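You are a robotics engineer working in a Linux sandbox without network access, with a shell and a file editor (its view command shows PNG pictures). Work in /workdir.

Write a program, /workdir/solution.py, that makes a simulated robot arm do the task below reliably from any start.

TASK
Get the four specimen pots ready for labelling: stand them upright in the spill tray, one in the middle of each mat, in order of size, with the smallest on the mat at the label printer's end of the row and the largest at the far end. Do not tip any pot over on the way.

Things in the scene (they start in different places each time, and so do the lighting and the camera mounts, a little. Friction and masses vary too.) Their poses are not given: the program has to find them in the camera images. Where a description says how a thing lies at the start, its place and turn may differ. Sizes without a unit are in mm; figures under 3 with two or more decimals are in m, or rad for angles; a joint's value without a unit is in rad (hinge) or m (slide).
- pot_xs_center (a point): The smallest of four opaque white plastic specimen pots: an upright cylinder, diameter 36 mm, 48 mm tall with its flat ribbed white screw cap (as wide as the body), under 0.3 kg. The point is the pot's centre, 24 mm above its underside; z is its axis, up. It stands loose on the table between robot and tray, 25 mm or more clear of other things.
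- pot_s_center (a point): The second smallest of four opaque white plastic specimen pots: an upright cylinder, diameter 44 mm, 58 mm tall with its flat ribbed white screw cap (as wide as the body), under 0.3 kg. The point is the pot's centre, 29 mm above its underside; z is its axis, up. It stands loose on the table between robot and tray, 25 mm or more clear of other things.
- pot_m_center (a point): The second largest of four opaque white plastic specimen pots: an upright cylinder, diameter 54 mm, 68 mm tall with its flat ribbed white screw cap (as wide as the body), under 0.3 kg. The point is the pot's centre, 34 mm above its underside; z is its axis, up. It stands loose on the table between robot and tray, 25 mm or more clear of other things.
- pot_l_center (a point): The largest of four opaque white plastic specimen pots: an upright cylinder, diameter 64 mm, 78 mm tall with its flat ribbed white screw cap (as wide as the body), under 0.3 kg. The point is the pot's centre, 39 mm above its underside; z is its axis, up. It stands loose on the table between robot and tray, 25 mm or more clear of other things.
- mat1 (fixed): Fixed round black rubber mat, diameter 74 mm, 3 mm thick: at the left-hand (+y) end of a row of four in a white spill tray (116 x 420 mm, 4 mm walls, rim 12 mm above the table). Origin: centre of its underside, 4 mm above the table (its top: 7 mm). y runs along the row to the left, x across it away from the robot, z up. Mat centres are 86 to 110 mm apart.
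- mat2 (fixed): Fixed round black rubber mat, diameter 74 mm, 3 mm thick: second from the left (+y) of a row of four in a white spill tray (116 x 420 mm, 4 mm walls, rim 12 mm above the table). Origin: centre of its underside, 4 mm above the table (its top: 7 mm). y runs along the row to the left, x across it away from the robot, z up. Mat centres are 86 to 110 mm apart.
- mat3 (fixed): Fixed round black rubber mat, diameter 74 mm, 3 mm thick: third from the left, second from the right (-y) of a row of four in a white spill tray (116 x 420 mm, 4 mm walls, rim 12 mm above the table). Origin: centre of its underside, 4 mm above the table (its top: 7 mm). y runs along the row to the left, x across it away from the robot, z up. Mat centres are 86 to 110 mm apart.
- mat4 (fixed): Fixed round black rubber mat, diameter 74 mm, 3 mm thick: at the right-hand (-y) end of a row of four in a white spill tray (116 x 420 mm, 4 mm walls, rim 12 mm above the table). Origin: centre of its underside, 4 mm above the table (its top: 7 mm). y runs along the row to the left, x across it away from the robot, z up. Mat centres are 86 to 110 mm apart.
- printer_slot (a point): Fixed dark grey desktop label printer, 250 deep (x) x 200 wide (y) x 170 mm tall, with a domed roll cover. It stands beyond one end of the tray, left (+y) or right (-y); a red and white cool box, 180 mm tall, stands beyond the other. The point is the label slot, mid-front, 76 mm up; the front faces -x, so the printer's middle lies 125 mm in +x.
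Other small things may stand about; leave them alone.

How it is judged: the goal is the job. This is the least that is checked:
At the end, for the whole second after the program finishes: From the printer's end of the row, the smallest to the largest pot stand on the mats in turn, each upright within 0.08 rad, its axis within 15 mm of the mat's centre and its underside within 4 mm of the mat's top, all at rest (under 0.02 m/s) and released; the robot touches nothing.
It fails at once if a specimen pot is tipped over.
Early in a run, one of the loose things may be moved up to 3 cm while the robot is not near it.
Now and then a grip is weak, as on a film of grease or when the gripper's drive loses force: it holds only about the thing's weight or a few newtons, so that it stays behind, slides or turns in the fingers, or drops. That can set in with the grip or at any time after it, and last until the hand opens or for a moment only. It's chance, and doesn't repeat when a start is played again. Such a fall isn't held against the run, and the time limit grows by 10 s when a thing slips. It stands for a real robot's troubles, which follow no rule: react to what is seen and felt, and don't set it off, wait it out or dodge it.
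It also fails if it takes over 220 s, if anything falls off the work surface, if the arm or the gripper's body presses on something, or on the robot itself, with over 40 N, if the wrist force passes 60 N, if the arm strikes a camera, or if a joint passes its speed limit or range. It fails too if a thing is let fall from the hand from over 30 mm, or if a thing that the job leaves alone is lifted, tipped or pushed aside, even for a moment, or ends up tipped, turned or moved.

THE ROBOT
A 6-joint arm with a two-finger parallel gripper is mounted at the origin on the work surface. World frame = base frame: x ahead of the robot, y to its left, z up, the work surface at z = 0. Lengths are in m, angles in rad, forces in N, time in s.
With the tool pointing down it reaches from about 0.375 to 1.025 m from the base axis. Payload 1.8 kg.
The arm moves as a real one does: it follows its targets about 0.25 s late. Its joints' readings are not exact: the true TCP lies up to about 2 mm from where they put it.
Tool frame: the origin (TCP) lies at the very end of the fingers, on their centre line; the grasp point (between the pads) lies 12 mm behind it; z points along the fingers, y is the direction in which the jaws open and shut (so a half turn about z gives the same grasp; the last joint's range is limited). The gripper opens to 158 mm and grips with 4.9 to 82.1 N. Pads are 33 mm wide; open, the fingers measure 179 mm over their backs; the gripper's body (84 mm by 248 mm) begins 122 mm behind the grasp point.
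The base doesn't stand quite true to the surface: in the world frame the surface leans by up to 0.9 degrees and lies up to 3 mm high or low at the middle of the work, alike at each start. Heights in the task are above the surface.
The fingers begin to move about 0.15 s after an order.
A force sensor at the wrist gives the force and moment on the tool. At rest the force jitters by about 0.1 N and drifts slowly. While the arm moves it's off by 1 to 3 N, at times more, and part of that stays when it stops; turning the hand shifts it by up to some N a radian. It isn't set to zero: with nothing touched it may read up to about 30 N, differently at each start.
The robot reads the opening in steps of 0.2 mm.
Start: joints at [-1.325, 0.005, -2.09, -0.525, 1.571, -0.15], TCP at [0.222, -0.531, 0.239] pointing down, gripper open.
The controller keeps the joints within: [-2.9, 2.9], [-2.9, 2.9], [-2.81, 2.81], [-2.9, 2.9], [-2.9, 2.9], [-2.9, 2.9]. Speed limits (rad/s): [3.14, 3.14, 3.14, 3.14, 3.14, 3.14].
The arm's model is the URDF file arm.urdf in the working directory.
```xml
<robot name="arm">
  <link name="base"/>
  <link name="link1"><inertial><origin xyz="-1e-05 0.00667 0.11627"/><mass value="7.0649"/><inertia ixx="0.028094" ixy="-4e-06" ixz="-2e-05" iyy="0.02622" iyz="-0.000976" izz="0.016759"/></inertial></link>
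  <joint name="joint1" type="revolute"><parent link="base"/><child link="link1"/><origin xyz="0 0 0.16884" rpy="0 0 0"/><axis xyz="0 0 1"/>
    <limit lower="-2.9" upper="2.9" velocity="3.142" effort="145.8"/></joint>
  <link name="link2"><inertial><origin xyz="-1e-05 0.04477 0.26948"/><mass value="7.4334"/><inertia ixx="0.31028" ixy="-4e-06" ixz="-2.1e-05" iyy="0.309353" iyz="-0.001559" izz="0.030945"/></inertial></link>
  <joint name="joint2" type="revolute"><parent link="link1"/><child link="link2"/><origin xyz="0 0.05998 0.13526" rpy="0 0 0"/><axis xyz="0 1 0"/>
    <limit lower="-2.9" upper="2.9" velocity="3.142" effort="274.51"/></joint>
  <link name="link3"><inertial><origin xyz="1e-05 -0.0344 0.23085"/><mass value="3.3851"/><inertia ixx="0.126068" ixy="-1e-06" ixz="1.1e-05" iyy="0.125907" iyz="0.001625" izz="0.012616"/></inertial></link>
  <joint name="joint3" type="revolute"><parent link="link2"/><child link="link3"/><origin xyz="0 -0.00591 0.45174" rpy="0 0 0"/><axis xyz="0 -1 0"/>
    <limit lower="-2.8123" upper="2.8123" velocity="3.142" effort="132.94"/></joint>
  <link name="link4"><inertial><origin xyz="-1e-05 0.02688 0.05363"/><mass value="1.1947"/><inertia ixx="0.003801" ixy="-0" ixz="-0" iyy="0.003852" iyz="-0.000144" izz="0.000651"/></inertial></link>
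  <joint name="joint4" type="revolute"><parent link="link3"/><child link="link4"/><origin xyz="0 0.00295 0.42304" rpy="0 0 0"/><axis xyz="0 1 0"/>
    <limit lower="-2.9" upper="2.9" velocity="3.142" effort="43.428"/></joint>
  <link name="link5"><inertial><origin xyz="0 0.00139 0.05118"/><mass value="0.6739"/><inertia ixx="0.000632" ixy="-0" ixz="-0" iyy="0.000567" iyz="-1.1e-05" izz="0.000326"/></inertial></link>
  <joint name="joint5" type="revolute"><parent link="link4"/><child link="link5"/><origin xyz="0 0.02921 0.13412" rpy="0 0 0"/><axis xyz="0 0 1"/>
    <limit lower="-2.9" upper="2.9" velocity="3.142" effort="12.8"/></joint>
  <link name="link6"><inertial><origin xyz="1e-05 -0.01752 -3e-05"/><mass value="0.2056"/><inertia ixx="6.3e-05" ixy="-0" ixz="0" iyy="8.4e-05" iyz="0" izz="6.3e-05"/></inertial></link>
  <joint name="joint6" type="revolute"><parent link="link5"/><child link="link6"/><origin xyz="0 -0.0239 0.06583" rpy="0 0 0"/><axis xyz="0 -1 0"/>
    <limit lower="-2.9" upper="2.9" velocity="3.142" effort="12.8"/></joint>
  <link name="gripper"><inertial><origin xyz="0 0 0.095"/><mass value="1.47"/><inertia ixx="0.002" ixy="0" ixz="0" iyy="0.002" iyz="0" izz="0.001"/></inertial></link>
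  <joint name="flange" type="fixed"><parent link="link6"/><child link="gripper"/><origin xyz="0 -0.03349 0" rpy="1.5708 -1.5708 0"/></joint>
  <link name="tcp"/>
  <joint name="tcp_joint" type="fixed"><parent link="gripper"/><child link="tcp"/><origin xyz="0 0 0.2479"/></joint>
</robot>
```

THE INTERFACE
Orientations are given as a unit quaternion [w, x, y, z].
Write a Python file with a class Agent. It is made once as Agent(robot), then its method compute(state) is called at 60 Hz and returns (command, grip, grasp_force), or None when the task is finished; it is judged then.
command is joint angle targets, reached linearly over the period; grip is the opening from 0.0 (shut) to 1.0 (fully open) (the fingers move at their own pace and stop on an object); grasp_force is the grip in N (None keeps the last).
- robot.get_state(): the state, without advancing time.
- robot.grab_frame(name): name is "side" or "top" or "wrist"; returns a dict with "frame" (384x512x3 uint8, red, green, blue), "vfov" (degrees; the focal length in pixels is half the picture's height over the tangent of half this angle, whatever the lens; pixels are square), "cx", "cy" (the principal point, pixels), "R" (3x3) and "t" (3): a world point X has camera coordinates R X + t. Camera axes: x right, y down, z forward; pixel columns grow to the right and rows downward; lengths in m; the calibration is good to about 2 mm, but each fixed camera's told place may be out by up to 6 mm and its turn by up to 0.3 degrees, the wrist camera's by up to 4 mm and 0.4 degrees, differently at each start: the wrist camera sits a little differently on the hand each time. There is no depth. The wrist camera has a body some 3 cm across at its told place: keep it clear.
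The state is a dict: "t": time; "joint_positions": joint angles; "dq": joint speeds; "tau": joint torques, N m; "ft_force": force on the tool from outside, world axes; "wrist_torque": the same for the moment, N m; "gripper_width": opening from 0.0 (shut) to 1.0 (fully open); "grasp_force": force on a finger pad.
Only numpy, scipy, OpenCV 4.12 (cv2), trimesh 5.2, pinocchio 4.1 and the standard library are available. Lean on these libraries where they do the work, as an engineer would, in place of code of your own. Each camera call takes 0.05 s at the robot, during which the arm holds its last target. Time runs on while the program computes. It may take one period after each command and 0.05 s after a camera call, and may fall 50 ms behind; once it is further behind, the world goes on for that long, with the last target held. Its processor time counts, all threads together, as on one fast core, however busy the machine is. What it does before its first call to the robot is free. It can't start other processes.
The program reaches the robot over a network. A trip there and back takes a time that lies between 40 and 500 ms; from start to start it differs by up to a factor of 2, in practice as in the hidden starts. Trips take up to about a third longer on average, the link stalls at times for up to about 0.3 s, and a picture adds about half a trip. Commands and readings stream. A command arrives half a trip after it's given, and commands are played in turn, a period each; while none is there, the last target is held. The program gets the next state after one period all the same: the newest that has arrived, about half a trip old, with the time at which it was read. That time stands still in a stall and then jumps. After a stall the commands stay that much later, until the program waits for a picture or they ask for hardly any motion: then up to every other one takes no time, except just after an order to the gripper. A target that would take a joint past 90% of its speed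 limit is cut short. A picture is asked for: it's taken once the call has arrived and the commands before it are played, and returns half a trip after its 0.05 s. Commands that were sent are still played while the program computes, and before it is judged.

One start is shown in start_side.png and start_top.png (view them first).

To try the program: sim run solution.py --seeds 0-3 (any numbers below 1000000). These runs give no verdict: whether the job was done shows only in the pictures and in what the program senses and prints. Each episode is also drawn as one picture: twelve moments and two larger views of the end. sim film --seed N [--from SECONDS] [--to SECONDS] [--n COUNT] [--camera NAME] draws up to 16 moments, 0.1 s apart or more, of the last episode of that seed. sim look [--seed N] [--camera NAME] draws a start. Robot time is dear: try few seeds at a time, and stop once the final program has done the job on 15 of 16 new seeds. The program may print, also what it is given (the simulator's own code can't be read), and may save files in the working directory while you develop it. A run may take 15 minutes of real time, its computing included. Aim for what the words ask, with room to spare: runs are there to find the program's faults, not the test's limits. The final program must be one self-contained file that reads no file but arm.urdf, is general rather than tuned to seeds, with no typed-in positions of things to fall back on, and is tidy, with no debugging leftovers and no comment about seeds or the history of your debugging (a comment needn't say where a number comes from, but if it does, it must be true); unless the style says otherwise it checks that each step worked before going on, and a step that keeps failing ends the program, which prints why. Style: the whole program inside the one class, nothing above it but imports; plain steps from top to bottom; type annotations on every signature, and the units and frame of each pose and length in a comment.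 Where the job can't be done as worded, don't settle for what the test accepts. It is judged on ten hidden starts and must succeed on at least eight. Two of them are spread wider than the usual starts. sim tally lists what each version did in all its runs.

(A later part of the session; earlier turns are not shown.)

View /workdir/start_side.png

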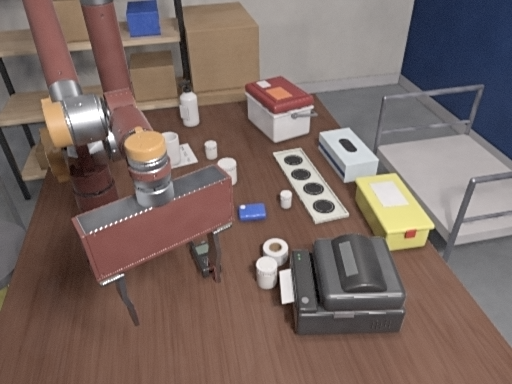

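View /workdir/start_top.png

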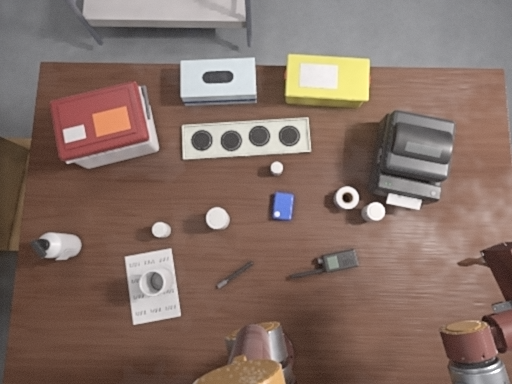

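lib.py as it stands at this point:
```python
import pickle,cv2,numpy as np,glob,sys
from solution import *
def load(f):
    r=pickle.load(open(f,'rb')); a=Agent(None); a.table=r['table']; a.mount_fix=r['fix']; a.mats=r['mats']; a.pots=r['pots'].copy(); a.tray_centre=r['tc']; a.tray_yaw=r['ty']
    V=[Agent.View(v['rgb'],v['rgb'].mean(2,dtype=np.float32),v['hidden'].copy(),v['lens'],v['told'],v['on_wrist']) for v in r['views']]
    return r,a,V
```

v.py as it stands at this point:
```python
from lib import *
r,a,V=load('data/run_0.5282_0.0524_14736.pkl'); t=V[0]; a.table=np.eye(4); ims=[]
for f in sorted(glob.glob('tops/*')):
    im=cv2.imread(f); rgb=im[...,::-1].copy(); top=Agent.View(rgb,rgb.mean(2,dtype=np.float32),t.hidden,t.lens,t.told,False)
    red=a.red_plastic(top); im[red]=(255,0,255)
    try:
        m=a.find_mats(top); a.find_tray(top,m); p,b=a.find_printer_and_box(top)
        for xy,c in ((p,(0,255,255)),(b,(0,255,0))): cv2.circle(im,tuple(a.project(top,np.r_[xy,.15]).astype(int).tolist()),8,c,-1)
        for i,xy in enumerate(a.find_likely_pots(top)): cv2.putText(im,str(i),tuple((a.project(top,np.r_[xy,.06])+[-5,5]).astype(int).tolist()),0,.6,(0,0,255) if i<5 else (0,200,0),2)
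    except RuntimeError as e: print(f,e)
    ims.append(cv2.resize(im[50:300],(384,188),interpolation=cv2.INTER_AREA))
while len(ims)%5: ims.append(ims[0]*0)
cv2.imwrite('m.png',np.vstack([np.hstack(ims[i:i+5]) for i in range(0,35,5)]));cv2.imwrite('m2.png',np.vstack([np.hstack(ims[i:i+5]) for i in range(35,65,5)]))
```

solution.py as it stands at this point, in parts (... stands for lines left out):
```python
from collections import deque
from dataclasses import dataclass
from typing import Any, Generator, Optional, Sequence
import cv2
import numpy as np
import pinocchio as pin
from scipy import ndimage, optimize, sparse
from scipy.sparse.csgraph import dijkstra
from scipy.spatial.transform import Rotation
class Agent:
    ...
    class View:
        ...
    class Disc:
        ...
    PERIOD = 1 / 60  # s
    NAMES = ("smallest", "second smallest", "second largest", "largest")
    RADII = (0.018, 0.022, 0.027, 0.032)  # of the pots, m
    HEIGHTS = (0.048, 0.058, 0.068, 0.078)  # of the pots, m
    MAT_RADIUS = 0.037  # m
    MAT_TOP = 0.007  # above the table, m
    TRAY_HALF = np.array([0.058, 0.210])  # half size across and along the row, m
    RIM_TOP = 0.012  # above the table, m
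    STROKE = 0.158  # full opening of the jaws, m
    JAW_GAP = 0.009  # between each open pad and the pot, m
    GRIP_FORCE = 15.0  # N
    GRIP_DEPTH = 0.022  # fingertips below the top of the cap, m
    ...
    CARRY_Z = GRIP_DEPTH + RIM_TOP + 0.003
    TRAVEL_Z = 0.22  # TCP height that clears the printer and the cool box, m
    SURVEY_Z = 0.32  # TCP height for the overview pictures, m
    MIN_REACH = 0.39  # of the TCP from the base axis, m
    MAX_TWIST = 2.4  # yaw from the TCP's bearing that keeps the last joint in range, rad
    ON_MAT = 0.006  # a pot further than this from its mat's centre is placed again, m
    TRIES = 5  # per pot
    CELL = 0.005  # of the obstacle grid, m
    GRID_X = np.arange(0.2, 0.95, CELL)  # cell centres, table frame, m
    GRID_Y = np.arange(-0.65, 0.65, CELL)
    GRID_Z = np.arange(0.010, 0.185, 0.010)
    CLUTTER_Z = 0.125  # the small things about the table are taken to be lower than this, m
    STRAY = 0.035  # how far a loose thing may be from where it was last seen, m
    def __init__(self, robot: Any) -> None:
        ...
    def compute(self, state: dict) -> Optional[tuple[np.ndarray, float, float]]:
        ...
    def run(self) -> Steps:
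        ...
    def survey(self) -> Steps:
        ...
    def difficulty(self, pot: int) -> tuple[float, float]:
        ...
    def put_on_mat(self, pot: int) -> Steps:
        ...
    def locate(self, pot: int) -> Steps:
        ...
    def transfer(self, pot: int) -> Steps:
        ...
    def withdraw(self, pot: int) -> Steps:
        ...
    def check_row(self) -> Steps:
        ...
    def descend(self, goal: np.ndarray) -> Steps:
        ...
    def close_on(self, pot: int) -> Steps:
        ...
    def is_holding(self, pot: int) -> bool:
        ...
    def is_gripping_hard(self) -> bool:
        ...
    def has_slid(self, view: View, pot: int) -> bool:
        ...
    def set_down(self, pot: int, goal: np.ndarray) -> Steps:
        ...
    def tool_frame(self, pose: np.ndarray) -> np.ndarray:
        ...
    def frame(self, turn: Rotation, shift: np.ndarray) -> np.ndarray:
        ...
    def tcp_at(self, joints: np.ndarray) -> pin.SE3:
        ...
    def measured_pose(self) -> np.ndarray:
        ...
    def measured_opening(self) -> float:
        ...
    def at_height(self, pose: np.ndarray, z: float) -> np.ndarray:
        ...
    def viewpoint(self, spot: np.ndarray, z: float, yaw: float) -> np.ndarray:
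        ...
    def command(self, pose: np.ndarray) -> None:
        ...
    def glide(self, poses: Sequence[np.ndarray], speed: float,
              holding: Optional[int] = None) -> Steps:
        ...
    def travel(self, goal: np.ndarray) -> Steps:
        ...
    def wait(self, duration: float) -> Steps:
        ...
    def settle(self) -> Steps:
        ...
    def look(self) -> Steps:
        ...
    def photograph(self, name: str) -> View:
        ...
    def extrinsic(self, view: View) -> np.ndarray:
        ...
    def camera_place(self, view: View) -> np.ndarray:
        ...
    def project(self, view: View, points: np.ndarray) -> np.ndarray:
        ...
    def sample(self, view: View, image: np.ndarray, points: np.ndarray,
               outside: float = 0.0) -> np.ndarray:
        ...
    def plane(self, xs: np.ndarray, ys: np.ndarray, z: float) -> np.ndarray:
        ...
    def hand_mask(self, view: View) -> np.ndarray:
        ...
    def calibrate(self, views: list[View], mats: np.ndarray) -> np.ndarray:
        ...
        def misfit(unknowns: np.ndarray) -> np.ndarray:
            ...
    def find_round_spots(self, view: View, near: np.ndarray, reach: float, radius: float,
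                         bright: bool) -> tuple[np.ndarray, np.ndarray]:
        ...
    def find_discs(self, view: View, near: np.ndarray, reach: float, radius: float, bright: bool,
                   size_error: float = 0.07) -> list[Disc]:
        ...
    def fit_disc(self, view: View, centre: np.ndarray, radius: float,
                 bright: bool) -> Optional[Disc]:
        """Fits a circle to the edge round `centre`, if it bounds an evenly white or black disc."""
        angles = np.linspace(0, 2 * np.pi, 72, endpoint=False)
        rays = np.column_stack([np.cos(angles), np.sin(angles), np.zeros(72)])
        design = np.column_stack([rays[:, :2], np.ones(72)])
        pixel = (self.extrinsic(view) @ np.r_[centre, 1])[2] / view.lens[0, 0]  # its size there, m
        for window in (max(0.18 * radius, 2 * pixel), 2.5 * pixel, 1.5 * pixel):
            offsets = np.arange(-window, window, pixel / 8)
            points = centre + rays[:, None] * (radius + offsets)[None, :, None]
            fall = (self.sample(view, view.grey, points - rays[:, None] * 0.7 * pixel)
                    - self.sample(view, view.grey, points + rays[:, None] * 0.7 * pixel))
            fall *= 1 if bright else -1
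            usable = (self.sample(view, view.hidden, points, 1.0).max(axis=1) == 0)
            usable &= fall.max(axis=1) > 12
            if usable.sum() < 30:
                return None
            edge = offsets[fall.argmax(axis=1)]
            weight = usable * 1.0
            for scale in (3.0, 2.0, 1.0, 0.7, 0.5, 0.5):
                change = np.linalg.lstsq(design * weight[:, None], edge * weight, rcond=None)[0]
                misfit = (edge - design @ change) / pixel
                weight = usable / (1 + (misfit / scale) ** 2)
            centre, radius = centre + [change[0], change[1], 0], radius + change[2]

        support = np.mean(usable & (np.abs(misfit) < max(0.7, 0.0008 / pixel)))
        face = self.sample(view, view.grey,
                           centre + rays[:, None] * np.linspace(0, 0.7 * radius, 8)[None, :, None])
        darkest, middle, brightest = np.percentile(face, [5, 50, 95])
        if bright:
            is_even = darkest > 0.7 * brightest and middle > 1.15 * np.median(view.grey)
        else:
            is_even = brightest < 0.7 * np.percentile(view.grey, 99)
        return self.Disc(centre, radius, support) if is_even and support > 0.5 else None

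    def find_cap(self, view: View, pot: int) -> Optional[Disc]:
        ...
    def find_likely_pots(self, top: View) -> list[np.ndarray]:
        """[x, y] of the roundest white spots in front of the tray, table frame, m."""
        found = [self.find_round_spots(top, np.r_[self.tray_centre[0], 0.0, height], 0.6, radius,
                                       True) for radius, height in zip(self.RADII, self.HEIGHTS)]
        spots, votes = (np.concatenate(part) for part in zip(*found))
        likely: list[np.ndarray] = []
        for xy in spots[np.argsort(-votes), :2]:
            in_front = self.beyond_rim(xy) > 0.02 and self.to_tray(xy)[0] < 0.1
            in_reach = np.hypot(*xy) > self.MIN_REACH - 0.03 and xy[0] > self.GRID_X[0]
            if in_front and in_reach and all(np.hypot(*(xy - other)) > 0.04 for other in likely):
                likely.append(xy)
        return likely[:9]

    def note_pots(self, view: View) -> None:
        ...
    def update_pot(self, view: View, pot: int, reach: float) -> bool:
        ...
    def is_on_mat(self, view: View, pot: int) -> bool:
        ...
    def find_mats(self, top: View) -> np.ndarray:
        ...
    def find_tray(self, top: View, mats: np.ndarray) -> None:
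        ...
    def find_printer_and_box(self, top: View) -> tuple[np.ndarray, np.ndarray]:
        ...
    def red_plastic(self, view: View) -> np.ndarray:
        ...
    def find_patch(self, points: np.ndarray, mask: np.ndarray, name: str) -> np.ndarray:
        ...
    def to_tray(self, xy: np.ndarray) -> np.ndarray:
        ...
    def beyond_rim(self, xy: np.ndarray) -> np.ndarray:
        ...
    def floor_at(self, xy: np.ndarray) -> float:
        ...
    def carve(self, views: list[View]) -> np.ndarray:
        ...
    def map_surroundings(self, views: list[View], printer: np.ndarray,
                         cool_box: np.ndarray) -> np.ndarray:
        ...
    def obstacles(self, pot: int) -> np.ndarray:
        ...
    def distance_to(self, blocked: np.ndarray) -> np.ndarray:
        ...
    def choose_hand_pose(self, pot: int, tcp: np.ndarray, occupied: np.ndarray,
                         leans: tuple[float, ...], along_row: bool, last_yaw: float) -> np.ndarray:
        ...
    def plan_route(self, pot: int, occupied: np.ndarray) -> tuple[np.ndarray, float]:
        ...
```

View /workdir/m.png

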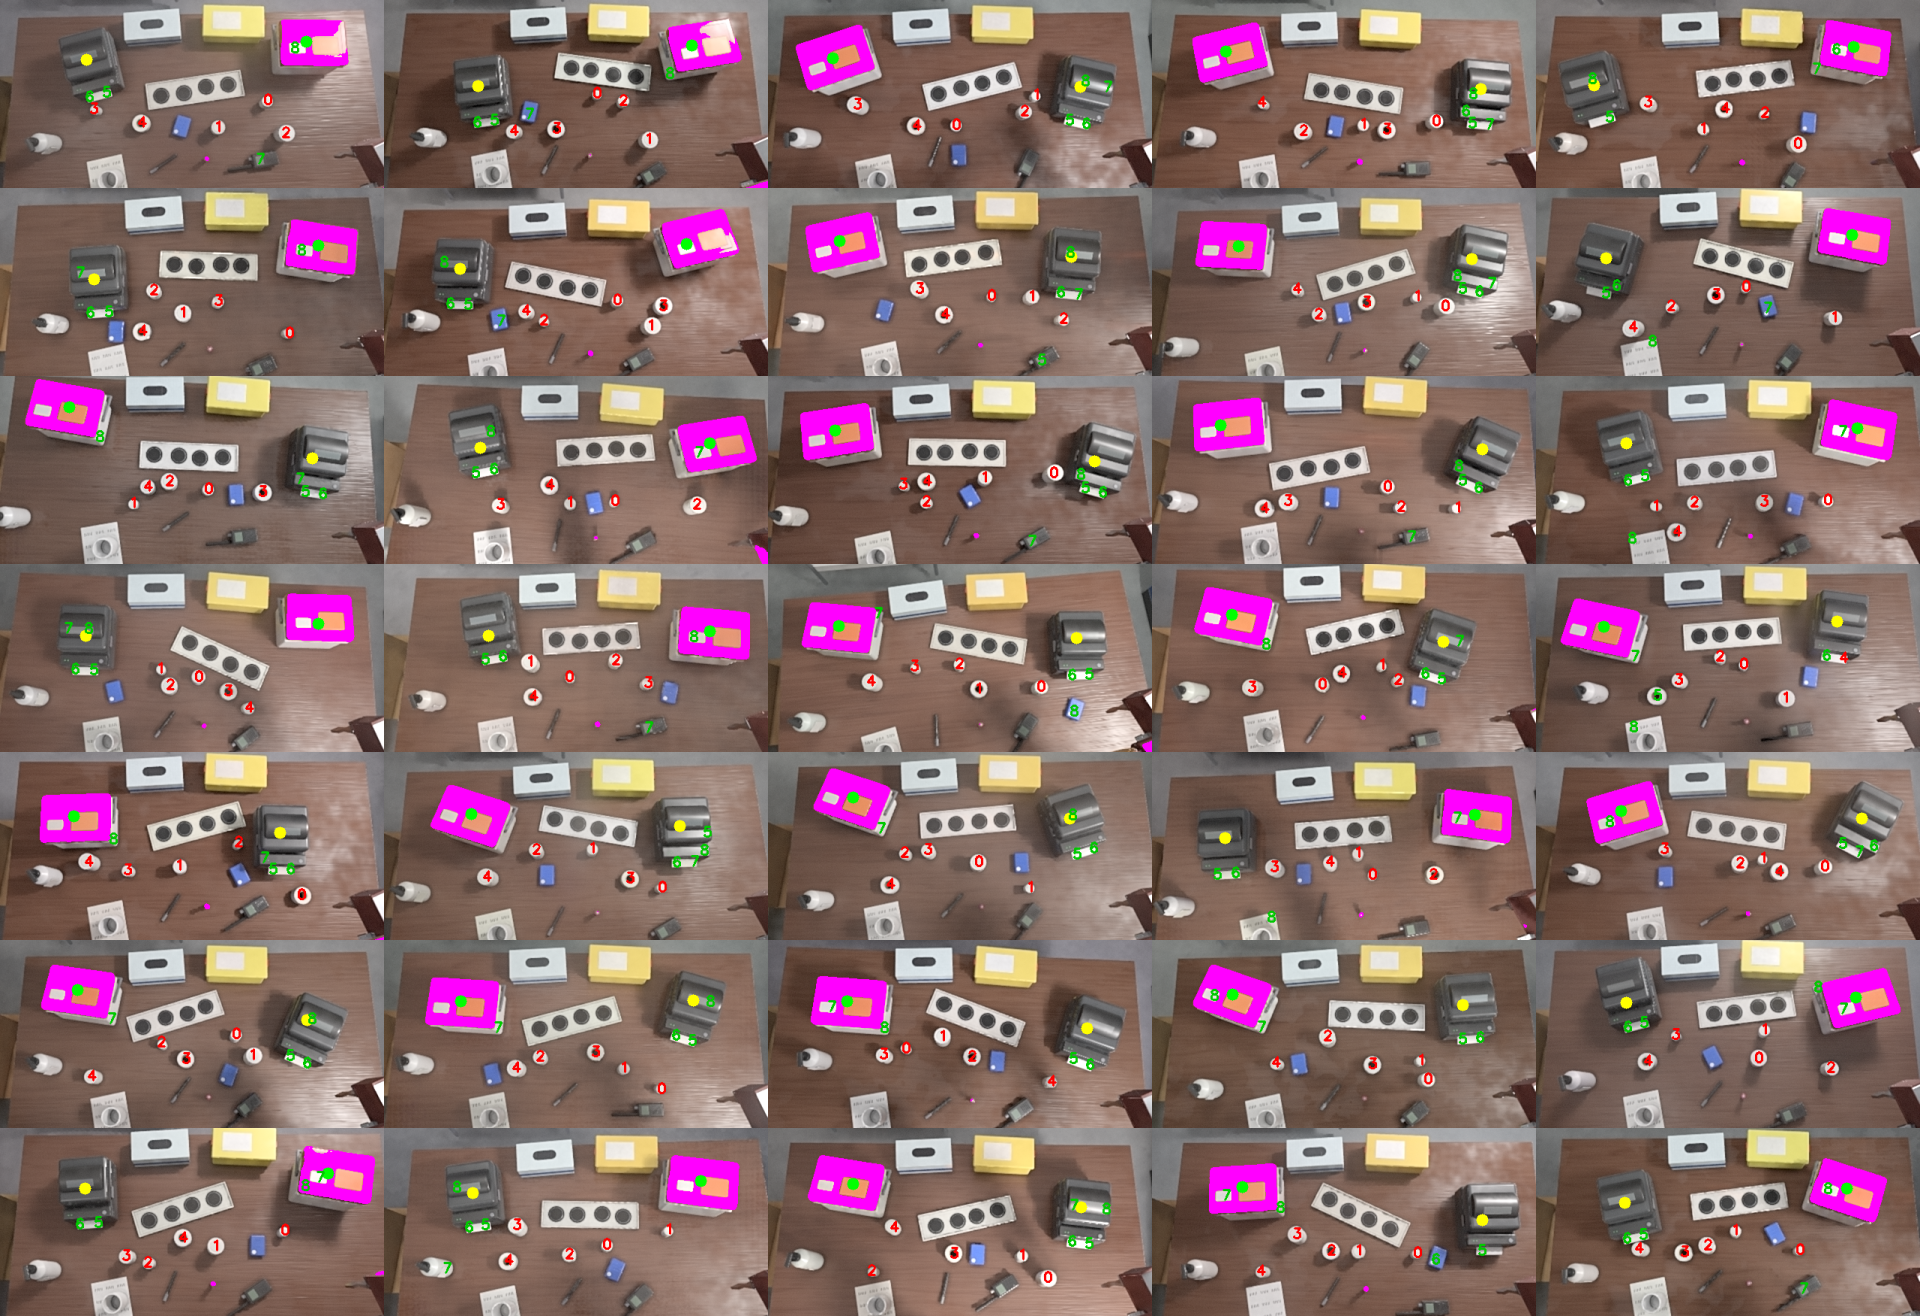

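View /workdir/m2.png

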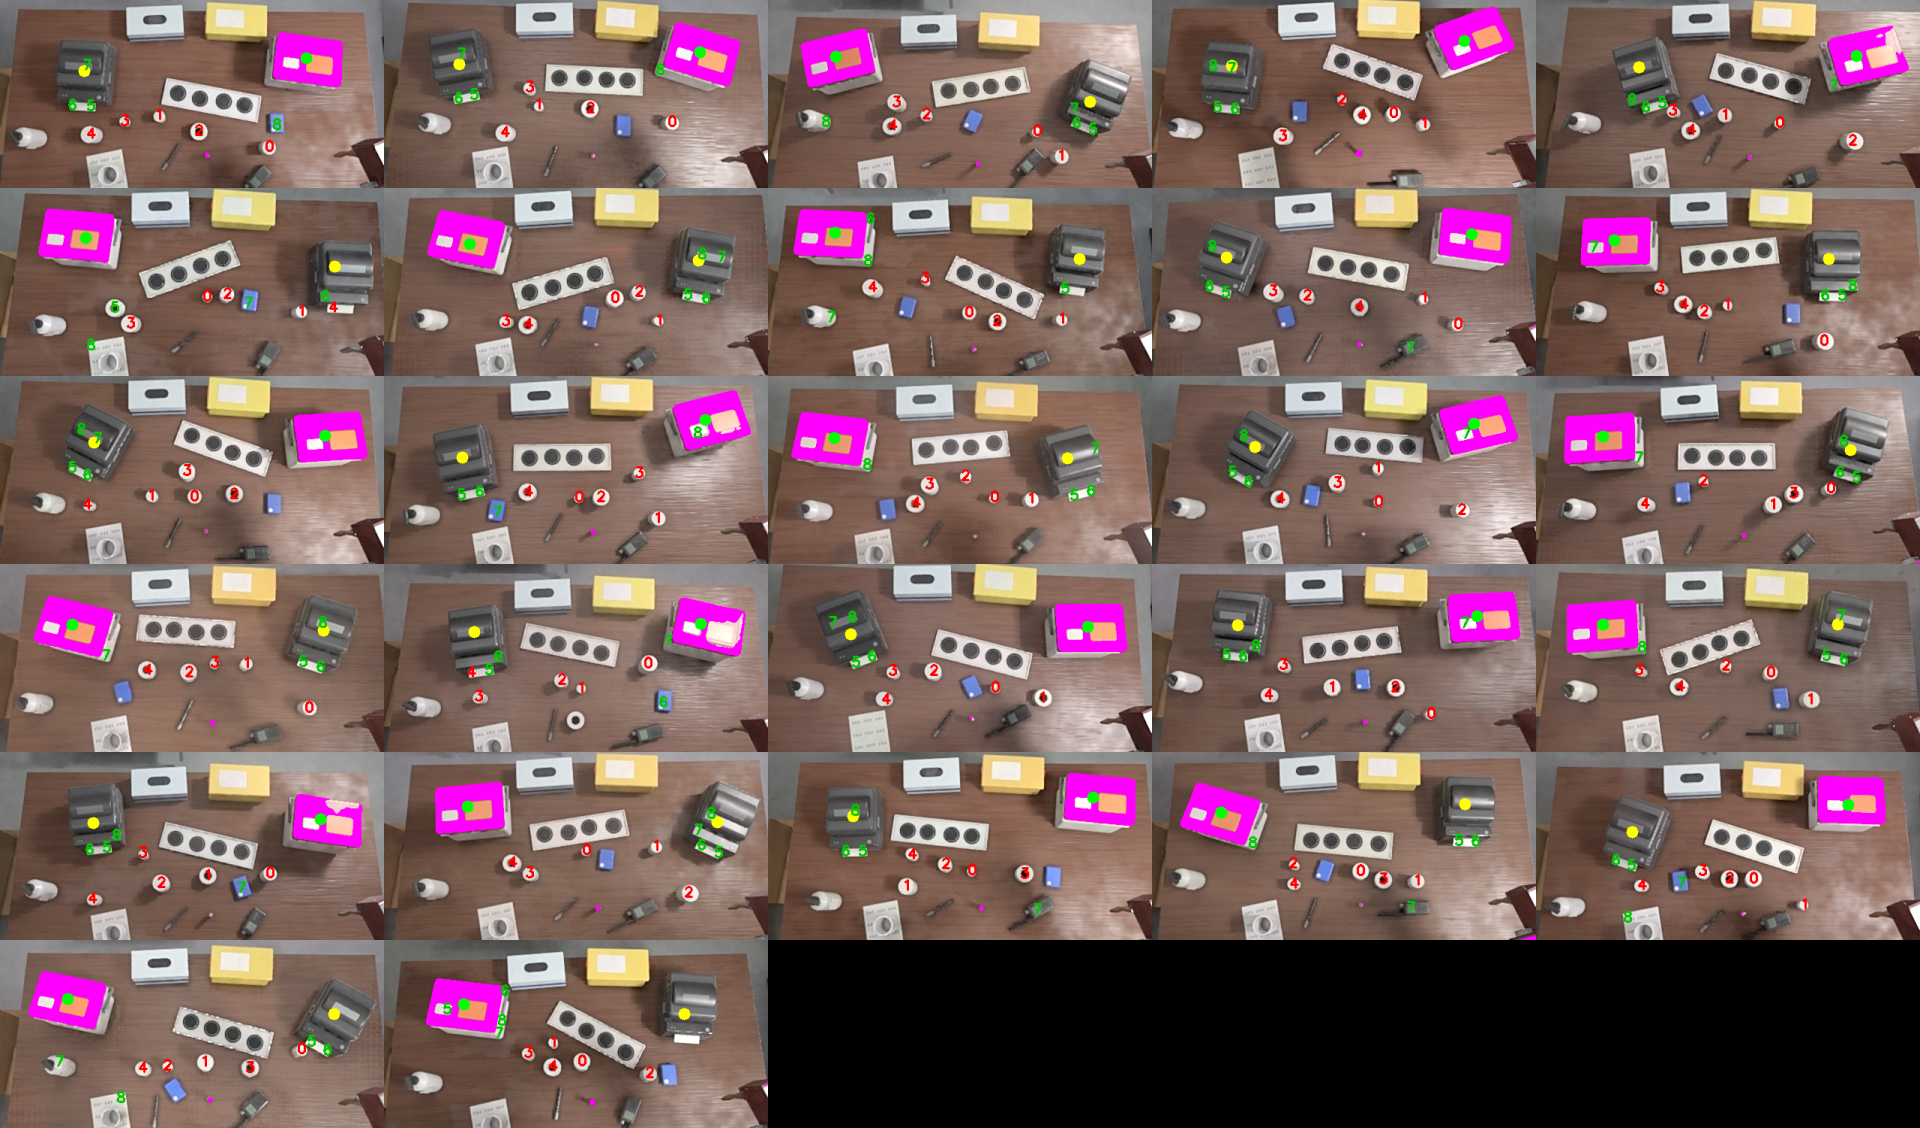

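```bash
cd /workdir; cp solution.py old.py; python3 - <<'E'
s=open('solution.py').read()
def rep(a,b):
    global s
    assert s.count(a)==1,a
    s=s.replace(a,b)
def between(a,b,new):
    global s
    i=s.index(a); j=s.index(b,i); s=s[:i]+new+s[j:]
rep('''        for window in (max(0.18''','''        # Where a pot's side shows and is as bright as its cap, the edge lies this much further out.
        to_camera = self.camera_place(view) - centre
        side = bright * (rays @ to_camera).clip(0) * centre[2] / (to_camera[2] + centre[2])
        for window in (max(0.18''')
between("            weight = usable * 1.0","            centre, radius = centre +",'''            weight, on_side = usable / (1 + (side / pixel) ** 2), np.zeros(72, bool)
            for scale in (3.0, 2.0, 1.0, 0.7, 0.5, 0.5):
                change = np.linalg.lstsq(design * weight[:, None], (edge - on_side * side) * weight,
                                         rcond=None)[0]
                on_side = edge - design @ change > side / 2
                misfit = (edge - on_side * side - design @ change) / pixel
                weight = usable / (1 + (misfit / scale) ** 2)
''')
rep("likely[:9]","likely[:6]")
open('solution.py','w').write(s)
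E
cat > v.py <<'E'
from lib import *
import old
st={0:[],1:[]}; ratios=[]
for f in sorted(glob.glob('data/run_*')):
    r,a,V=load(f); b=old.Agent(None); b.__dict__.update(a.__dict__)
    for i,(v,d) in enumerate(zip(V,r['views'])):
        if not d['on_wrist'] or d['pose'][2]<.2: continue
        for p in range(4):
            cs=[x.find_discs(v,np.r_[a.tray_centre[0],0,a.HEIGHTS[p]],.6,a.RADII[p],True,.10) for x in (b,a)]
            cs=[[c for c in k if a.beyond_rim(c.centre[:2])>0.02] for k in cs]
            for k in (0,1):
                if cs[k]: st[k].append((cs[k][0].radius/a.RADII[p]-1,cs[k][0].support))
            if len(cs[0])!=len(cs[1]) or len(cs[1])>1 or (cs[1] and (min(cs[0][0].support,cs[1][0].support)<.76 or np.linalg.norm(cs[0][0].centre-cs[1][0].centre)>.0015)):
                print(f[9:22],i,p,[[(c.centre[:2].round(4).tolist(),round(float(c.radius*1e3),1),round(float(c.support),2)) for c in k] for k in cs])
for k in (0,1):
    x=np.array(st[k]); print(len(x),(x[:,1]>.75).sum(),np.percentile(x[:,0],[1,10,50,90,99]).round(3))
E
python3 v.py
```

```text
0.5282_0.0524 2 2 [[([0.379, 0.2656], 24.5, 0.6)], []]
0.5282_0.0524 4 0 [[([0.4836, 0.313], 19.2, 0.67)], [([0.4844, 0.3133], 18.6, 0.85)]]
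0.5282_0.0524 5 0 [[([0.4855, 0.3138], 18.5, 0.53)], [([0.4854, 0.3138], 18.5, 0.54)]]
0.5282_0.0524 7 1 [[([0.4193, -0.1147], 22.0, 0.9)], [([0.4193, -0.1147], 22.0, 0.9), ([0.4193, -0.1149], 21.8, 0.93)]]
0.5396_0.0253 3 1 [[([0.4294, -0.0246], 21.9, 0.53)], [([0.4294, -0.0246], 21.9, 0.51)]]
0.5396_0.0253 4 0 [[([0.4288, -0.0341], 18.6, 0.57)], []]
0.5396_0.0253 5 1 [[], [([0.4405, 0.3392], 23.9, 0.65)]]
0.5396_0.0253 17 1 [[], [([0.3742, -0.2779], 19.9, 0.53)]]
0.5860_0.0989 5 0 [[], [([0.4445, 0.0962], 19.0, 0.54)]]
0.5860_0.0989 7 0 [[([0.4373, 0.1048], 18.8, 0.53)], []]
0.6204_-0.018 1 1 [[([0.393, -0.296], 22.0, 0.57)], [([0.3931, -0.296], 22.0, 0.57)]]
0.6204_-0.018 1 2 [[([0.409, -0.1825], 27.3, 0.74), ([0.4566, -0.0876], 28.6, 0.57)], [([0.4089, -0.1825], 27.3, 0.74), ([0.4565, -0.0875], 28.7, 0.57)]]
0.6204_-0.018 3 2 [[([0.4085, -0.1835], 26.8, 0.51)], [([0.4086, -0.1835], 26.9, 0.51)]]
0.6204_-0.018 6 0 [[([0.5176, 0.3335], 18.9, 0.69), ([0.3918, -0.3083], 18.6, 0.61), ([0.5138, 0.3135], 17.0, 0.6)], [([0.5175, 0.3335], 18.9, 0.69), ([0.5138, 0.3138], 17.1, 0.58)]]
0.6204_-0.018 6 1 [[([0.3937, -0.2962], 21.9, 0.94), ([0.4078, -0.1943], 23.1, 0.51)], [([0.3938, -0.2962], 22.0, 0.94)]]
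0.6204_-0.018 7 0 [[], [([0.3913, -0.3058], 18.9, 0.57)]]
0.6204_-0.018 12 0 [[], [([0.3907, -0.2992], 19.5, 0.53)]]
0.6274_-0.064 1 0 [[([0.5072, 0.0101], 18.3, 0.85), ([0.5081, -0.0171], 17.5, 0.58)], [([0.5072, 0.0101], 18.2, 0.85), ([0.5081, -0.0171], 17.4, 0.58)]]
0.6274_-0.064 1 1 [[([0.4474, -0.0273], 22.1, 0.88), ([0.4546, -0.0578], 20.0, 0.57)], [([0.4474, -0.0273], 22.1, 0.88), ([0.4546, -0.0575], 20.2, 0.58)]]
0.6274_-0.064 2 2 [[([0.4452, 0.1445], 28.7, 0.58)], [([0.4451, 0.1445], 28.7, 0.58)]]
0.6274_-0.064 3 0 [[([0.5071, 0.0097], 18.3, 0.94), ([0.2337, -0.196], 18.9, 0.53)], [([0.5072, 0.0098], 18.2, 0.96), ([0.2337, -0.1963], 18.8, 0.6)]]
0.6274_-0.064 4 0 [[([0.5073, 0.0101], 18.1, 0.99), ([0.4438, -0.0351], 18.7, 0.53)], [([0.5073, 0.0101], 18.1, 0.99), ([0.2299, -0.1913], 18.6, 0.51)]]
0.6274_-0.064 5 2 [[([0.4418, 0.1533], 27.7, 0.57)], [([0.4418, 0.1533], 27.7, 0.56)]]
0.6274_-0.064 5 3 [[([0.4302, 0.1809], 31.8, 0.69)], [([0.4302, 0.1809], 31.8, 0.69)]]
0.6274_-0.064 8 2 [[([0.4364, 0.1474], 27.7, 0.56)], [([0.4364, 0.1474], 27.7, 0.56)]]
0.6376_-0.100 1 0 [[([0.4937, -0.0294], 18.3, 0.88), ([0.497, -0.0579], 16.9, 0.61)], [([0.4937, -0.0293], 18.2, 0.88)]]
0.6376_-0.100 1 1 [[([0.4948, -0.0389], 19.9, 0.61)], []]
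0.6376_-0.100 1 3 [[([0.4134, -0.3735], 32.3, 0.61)], [([0.4135, -0.3735], 32.3, 0.61)]]
0.6376_-0.100 2 1 [[([0.4965, -0.0343], 19.9, 0.62)], []]
0.6376_-0.100 2 2 [[([0.4261, 0.0446], 27.4, 0.92), ([0.4421, 0.0205], 24.9, 0.56)], [([0.4261, 0.0446], 27.4, 0.9)]]
0.6376_-0.100 4 1 [[([0.4228, 0.2258], 22.1, 0.72)], [([0.4228, 0.2258], 22.1, 0.71)]]
0.6376_-0.100 7 0 [[([0.4939, -0.0294], 18.5, 0.99), ([0.4305, 0.1967], 19.6, 0.58)], [([0.4939, -0.0294], 18.5, 0.99), ([0.4305, 0.1967], 19.5, 0.58)]]
0.6376_-0.100 7 1 [[([0.4228, 0.2257], 22.1, 0.86)], [([0.4228, 0.2257], 22.1, 0.88), ([0.4318, 0.1919], 20.1, 0.51)]]
0.6592_-0.029 1 1 [[([0.454, -0.0694], 22.1, 0.94)], [([0.454, -0.0693], 22.1, 0.94), ([0.4541, -0.0693], 22.0, 0.93)]]
0.6592_-0.029 3 0 [[([0.2613, -0.2317], 18.5, 0.57)], [([0.2613, -0.2317], 18.5, 0.54)]]
0.6592_-0.029 4 0 [[([0.4262, 0.3064], 17.9, 0.57), ([0.4506, -0.0794], 18.6, 0.54)], [([0.4262, 0.3064], 17.9, 0.57)]]
0.6592_-0.029 4 2 [[([0.3852, 0.4076], 27.1, 0.92)], [([0.3852, 0.4076], 27.1, 0.89), ([0.3853, 0.4075], 27.0, 0.92)]]
0.6592_-0.029 5 2 [[([0.3852, 0.4083], 27.1, 0.94), ([0.2693, -0.2162], 25.6, 0.51)], [([0.3852, 0.4084], 27.1, 0.93)]]
0.6647_-0.137 1 1 [[([0.4136, -0.2141], 23.9, 0.57)], []]
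0.6647_-0.137 3 1 [[([0.5378, -0.0293], 21.9, 0.94), ([0.4108, -0.2199], 22.8, 0.51)], [([0.5378, -0.0294], 21.9, 0.94)]]
0.6647_-0.137 5 2 [[([0.4204, -0.2149], 26.6, 0.51)], [([0.4204, -0.2149], 26.6, 0.51)]]
0.6647_-0.137 8 2 [[([0.4197, -0.2145], 27.0, 0.72)], [([0.4197, -0.2145], 27.0, 0.71)]]
0.6647_-0.137 10 2 [[([0.4189, -0.2152], 27.0, 0.68)], [([0.4189, -0.2152], 27.0, 0.68)]]
0.6647_-0.137 11 1 [[], [([0.416, -0.2131], 23.9, 0.51)]]
0.6665_0.0268 1 1 [[([0.4169, 0.0898], 22.1, 0.85), ([0.4314, 0.0557], 20.2, 0.56)], [([0.4169, 0.0898], 22.1, 0.85)]]
0.6665_0.0268 1 2 [[([0.4591, -0.069], 27.2, 0.86), ([0.5377, 0.0835], 28.7, 0.54)], [([0.4591, -0.069], 27.2, 0.85), ([0.5377, 0.0832], 28.4, 0.57)]]
0.6665_0.0268 2 2 [[([0.459, -0.0695], 27.1, 0.94), ([0.5418, 0.1088], 28.9, 0.53)], [([0.459, -0.0695], 27.1, 0.94)]]
0.6665_0.0268 3 0 [[([0.4081, 0.0893], 18.4, 0.51)], []]
0.6665_0.0268 4 3 [[([0.5346, 0.128], 32.2, 1.0), ([0.4335, 0.5511], 31.3, 0.54)], [([0.5346, 0.128], 32.1, 1.0), ([0.4334, 0.5512], 31.5, 0.51)]]
0.6665_0.0268 5 3 [[([0.5348, 0.1286], 32.1, 0.93), ([0.4186, 0.5453], 30.9, 0.58)], [([0.5348, 0.1285], 32.1, 0.96), ([0.4186, 0.5454], 31.0, 0.57)]]
0.6665_0.0268 6 2 [[([0.4596, -0.0688], 27.4, 1.0), ([0.528, 0.102], 28.3, 0.57)], [([0.4596, -0.0688], 27.4, 1.0), ([0.528, 0.1023], 28.5, 0.54)]]
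0.6665_0.0268 6 3 [[([0.5349, 0.1284], 32.6, 0.74)], [([0.5349, 0.1285], 32.5, 0.78)]]
0.6665_0.0268 7 2 [[([0.4596, -0.0688], 27.3, 0.94), ([0.5266, 0.0967], 27.5, 0.57)], [([0.4596, -0.0688], 27.2, 0.96), ([0.5266, 0.0967], 27.5, 0.56)]]
0.6665_0.0268 10 0 [[([0.406, 0.0864], 18.6, 0.51)], []]
0.6665_0.0268 1 1 [[([0.4169, 0.0898], 22.1, 0.85), ([0.4314, 0.0557], 20.2, 0.56)], [([0.4169, 0.0898], 22.1, 0.85)]]
0.6665_0.0268 1 2 [[([0.4591, -0.069], 27.2, 0.86), ([0.5377, 0.0835], 28.7, 0.54)], [([0.4591, -0.069], 27.2, 0.85), ([0.5377, 0.0832], 28.4, 0.57)]]
0.6665_0.0268 2 2 [[([0.459, -0.0695], 27.1, 0.94), ([0.5418, 0.1088], 28.9, 0.53)], [([0.459, -0.0695], 27.1, 0.94)]]
0.6665_0.0268 3 0 [[([0.4081, 0.0893], 18.4, 0.51)], []]
0.6665_0.0268 4 3 [[([0.5346, 0.128], 32.2, 1.0), ([0.4335, 0.5511], 31.3, 0.54)], [([0.5346, 0.128], 32.1, 1.0), ([0.4334, 0.5512], 31.5, 0.51)]]
0.6665_0.0268 5 3 [[([0.5347, 0.1286], 32.1, 0.96), ([0.4185, 0.5455], 31.1, 0.57)], [([0.5347, 0.1286], 32.1, 0.96), ([0.4186, 0.5455], 31.1, 0.57)]]
0.6665_0.0268 6 2 [[([0.4595, -0.0686], 27.3, 1.0), ([0.5269, 0.1026], 28.7, 0.53)], [([0.4596, -0.0686], 27.4, 1.0), ([0.5269, 0.1026], 28.7, 0.54)]]
0.6665_0.0268 7 2 [[([0.4595, -0.0688], 27.2, 0.97), ([0.5252, 0.0969], 27.4, 0.58)], [([0.4595, -0.0688], 27.2, 0.96), ([0.5252, 0.0969], 27.4, 0.58)]]
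0.6665_0.0268 9 0 [[([0.407, 0.0877], 18.6, 0.53)], []]
0.6665_0.0268 9 2 [[([0.5495, 0.1233], 27.7, 0.51)], [([0.5494, 0.1234], 27.8, 0.53)]]
0.6665_0.0268 10 3 [[([0.5344, 0.1284], 32.2, 0.68)], [([0.5343, 0.1284], 32.2, 0.72)]]
0.6665_0.0268 13 0 [[([0.4059, 0.0863], 18.5, 0.51)], []]
0.6665_0.0268 14 2 [[([0.5532, 0.1174], 28.1, 0.54)], [([0.5531, 0.1174], 28.2, 0.56)]]
0.6665_0.0268 20 2 [[([0.5865, 0.1727], 28.8, 0.57)], []]
0.6665_0.0268 20 3 [[([0.5881, 0.1798], 31.8, 0.53)], [([0.5895, 0.1804], 32.8, 0.53)]]
0.6665_0.0268 21 0 [[([0.4081, 0.0863], 18.7, 0.51)], []]
0.6665_0.0268 21 3 [[([0.5903, 0.182], 33.2, 0.61)], [([0.5902, 0.182], 33.2, 0.67)]]
0.6665_0.0268 33 0 [[], [([0.5563, -0.005], 16.8, 0.53)]]
0.6799_-0.028 1 1 [[([0.4531, -0.0928], 24.0, 0.54)], [([0.4531, -0.0927], 24.0, 0.53)]]
0.6799_-0.028 4 1 [[([0.4374, -0.0794], 23.2, 0.53)], []]
0.6799_-0.028 4 3 [[([0.4345, 0.5113], 31.6, 0.53)], [([0.4345, 0.5111], 31.5, 0.51)]]
0.6799_-0.028 5 0 [[], [([0.4727, 0.2628], 18.5, 0.85)]]
0.6799_-0.028 5 1 [[([0.4411, -0.0777], 23.1, 0.53)], []]
0.6799_-0.028 6 2 [[([0.4417, -0.0699], 28.6, 0.51)], [([0.4413, -0.0684], 27.4, 0.76)]]
0.6799_-0.028 7 1 [[([0.3498, -0.2697], 22.1, 0.86), ([0.4452, -0.1014], 23.3, 0.61)], [([0.3498, -0.2697], 22.1, 0.89), ([0.4452, -0.1013], 23.3, 0.61)]]
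0.6799_-0.028 9 3 [[], [([0.6012, -0.1945], 33.6, 0.68)]]
0.6799_-0.028 10 2 [[([0.4403, -0.0689], 26.9, 0.58)], [([0.4403, -0.0689], 26.8, 0.58)]]
0.6799_-0.028 18 3 [[([0.4241, 0.5076], 30.0, 0.56)], []]
0.6799_-0.028 20 2 [[([0.4412, -0.0697], 27.0, 0.62)], [([0.4412, -0.0697], 27.0, 0.64)]]
0.6799_-0.028 22 0 [[], [([0.5809, 0.1135], 18.1, 0.57)]]
0.6799_-0.028 24 0 [[], [([0.5815, 0.1135], 17.5, 0.51)]]
0.6833_-0.052 1 1 [[([0.4853, -0.0668], 22.4, 0.81), ([0.495, -0.0925], 20.0, 0.6)], [([0.4853, -0.0667], 22.4, 0.81)]]
0.6833_-0.052 2 0 [[([0.5748, 0.1677], 17.1, 0.62)], [([0.5748, 0.1678], 17.1, 0.62)]]
0.6833_-0.052 4 0 [[([0.5709, 0.1928], 18.4, 0.99), ([0.4921, -0.063], 18.7, 0.54)], [([0.571, 0.1928], 18.4, 1.0)]]
0.6833_-0.052 4 2 [[([0.4628, -0.1505], 27.0, 0.97), ([0.4443, 0.3243], 29.2, 0.56)], [([0.4628, -0.1505], 27.0, 0.97), ([0.4443, 0.3242], 29.1, 0.56)]]
0.6833_-0.052 5 0 [[([0.571, 0.1928], 18.3, 0.99), ([0.4922, -0.064], 18.9, 0.51)], [([0.5711, 0.1929], 18.2, 1.0)]]
0.6837_-0.065 1 1 [[([0.422, -0.1866], 22.2, 0.69)], [([0.4219, -0.1867], 22.2, 0.71)]]
0.6837_-0.065 3 0 [[([0.5155, -0.1777], 17.8, 0.58), ([0.416, -0.1947], 18.8, 0.53)], [([0.5155, -0.1777], 17.8, 0.58)]]
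0.6837_-0.065 4 0 [[([0.5157, -0.1779], 18.0, 1.0), ([0.3007, -0.1724], 19.8, 0.51), ([0.418, -0.1986], 18.4, 0.56)], [([0.5157, -0.1779], 18.0, 1.0)]]
0.6837_-0.065 4 3 [[([0.3921, 0.515], 31.5, 0.54)], []]
0.6837_-0.065 9 0 [[([0.5158, -0.1769], 18.7, 0.68)], [([0.5157, -0.177], 18.8, 0.72)]]
0.6858_0.0044 1 1 [[([0.3274, -0.3437], 22.0, 0.93)], [([0.3275, -0.3437], 22.0, 0.94), ([0.3285, -0.3438], 21.1, 0.75)]]
0.6858_0.0044 1 2 [[([0.5668, -0.0316], 27.9, 0.56)], [([0.5669, -0.0315], 27.9, 0.56)]]
0.6858_0.0044 2 2 [[([0.5525, 0.2028], 24.5, 0.53)], []]
0.6858_0.0044 4 1 [[], [([0.5416, 0.2335], 23.7, 0.53)]]
0.6858_0.0044 6 1 [[([0.3275, -0.3431], 21.8, 0.99), ([0.5376, 0.2019], 24.0, 0.61)], [([0.3275, -0.3431], 21.8, 1.0), ([0.5377, 0.2019], 24.0, 0.61)]]
0.6858_0.0044 7 1 [[([0.3276, -0.3428], 21.6, 0.51), ([0.5477, 0.2062], 23.5, 0.6)], [([0.3276, -0.3428], 21.6, 0.51), ([0.5478, 0.2064], 23.6, 0.57)]]
0.6858_0.0044 15 1 [[([0.5602, 0.2043], 24.0, 0.53)], [([0.5602, 0.2043], 24.0, 0.53)]]
0.6858_0.0044 16 1 [[], [([0.5418, 0.2348], 23.9, 0.53)]]
311 257 [-0.088 -0.005  0.005  0.024  0.066]
306 261 [-0.029 -0.005  0.005  0.023  0.087]
```

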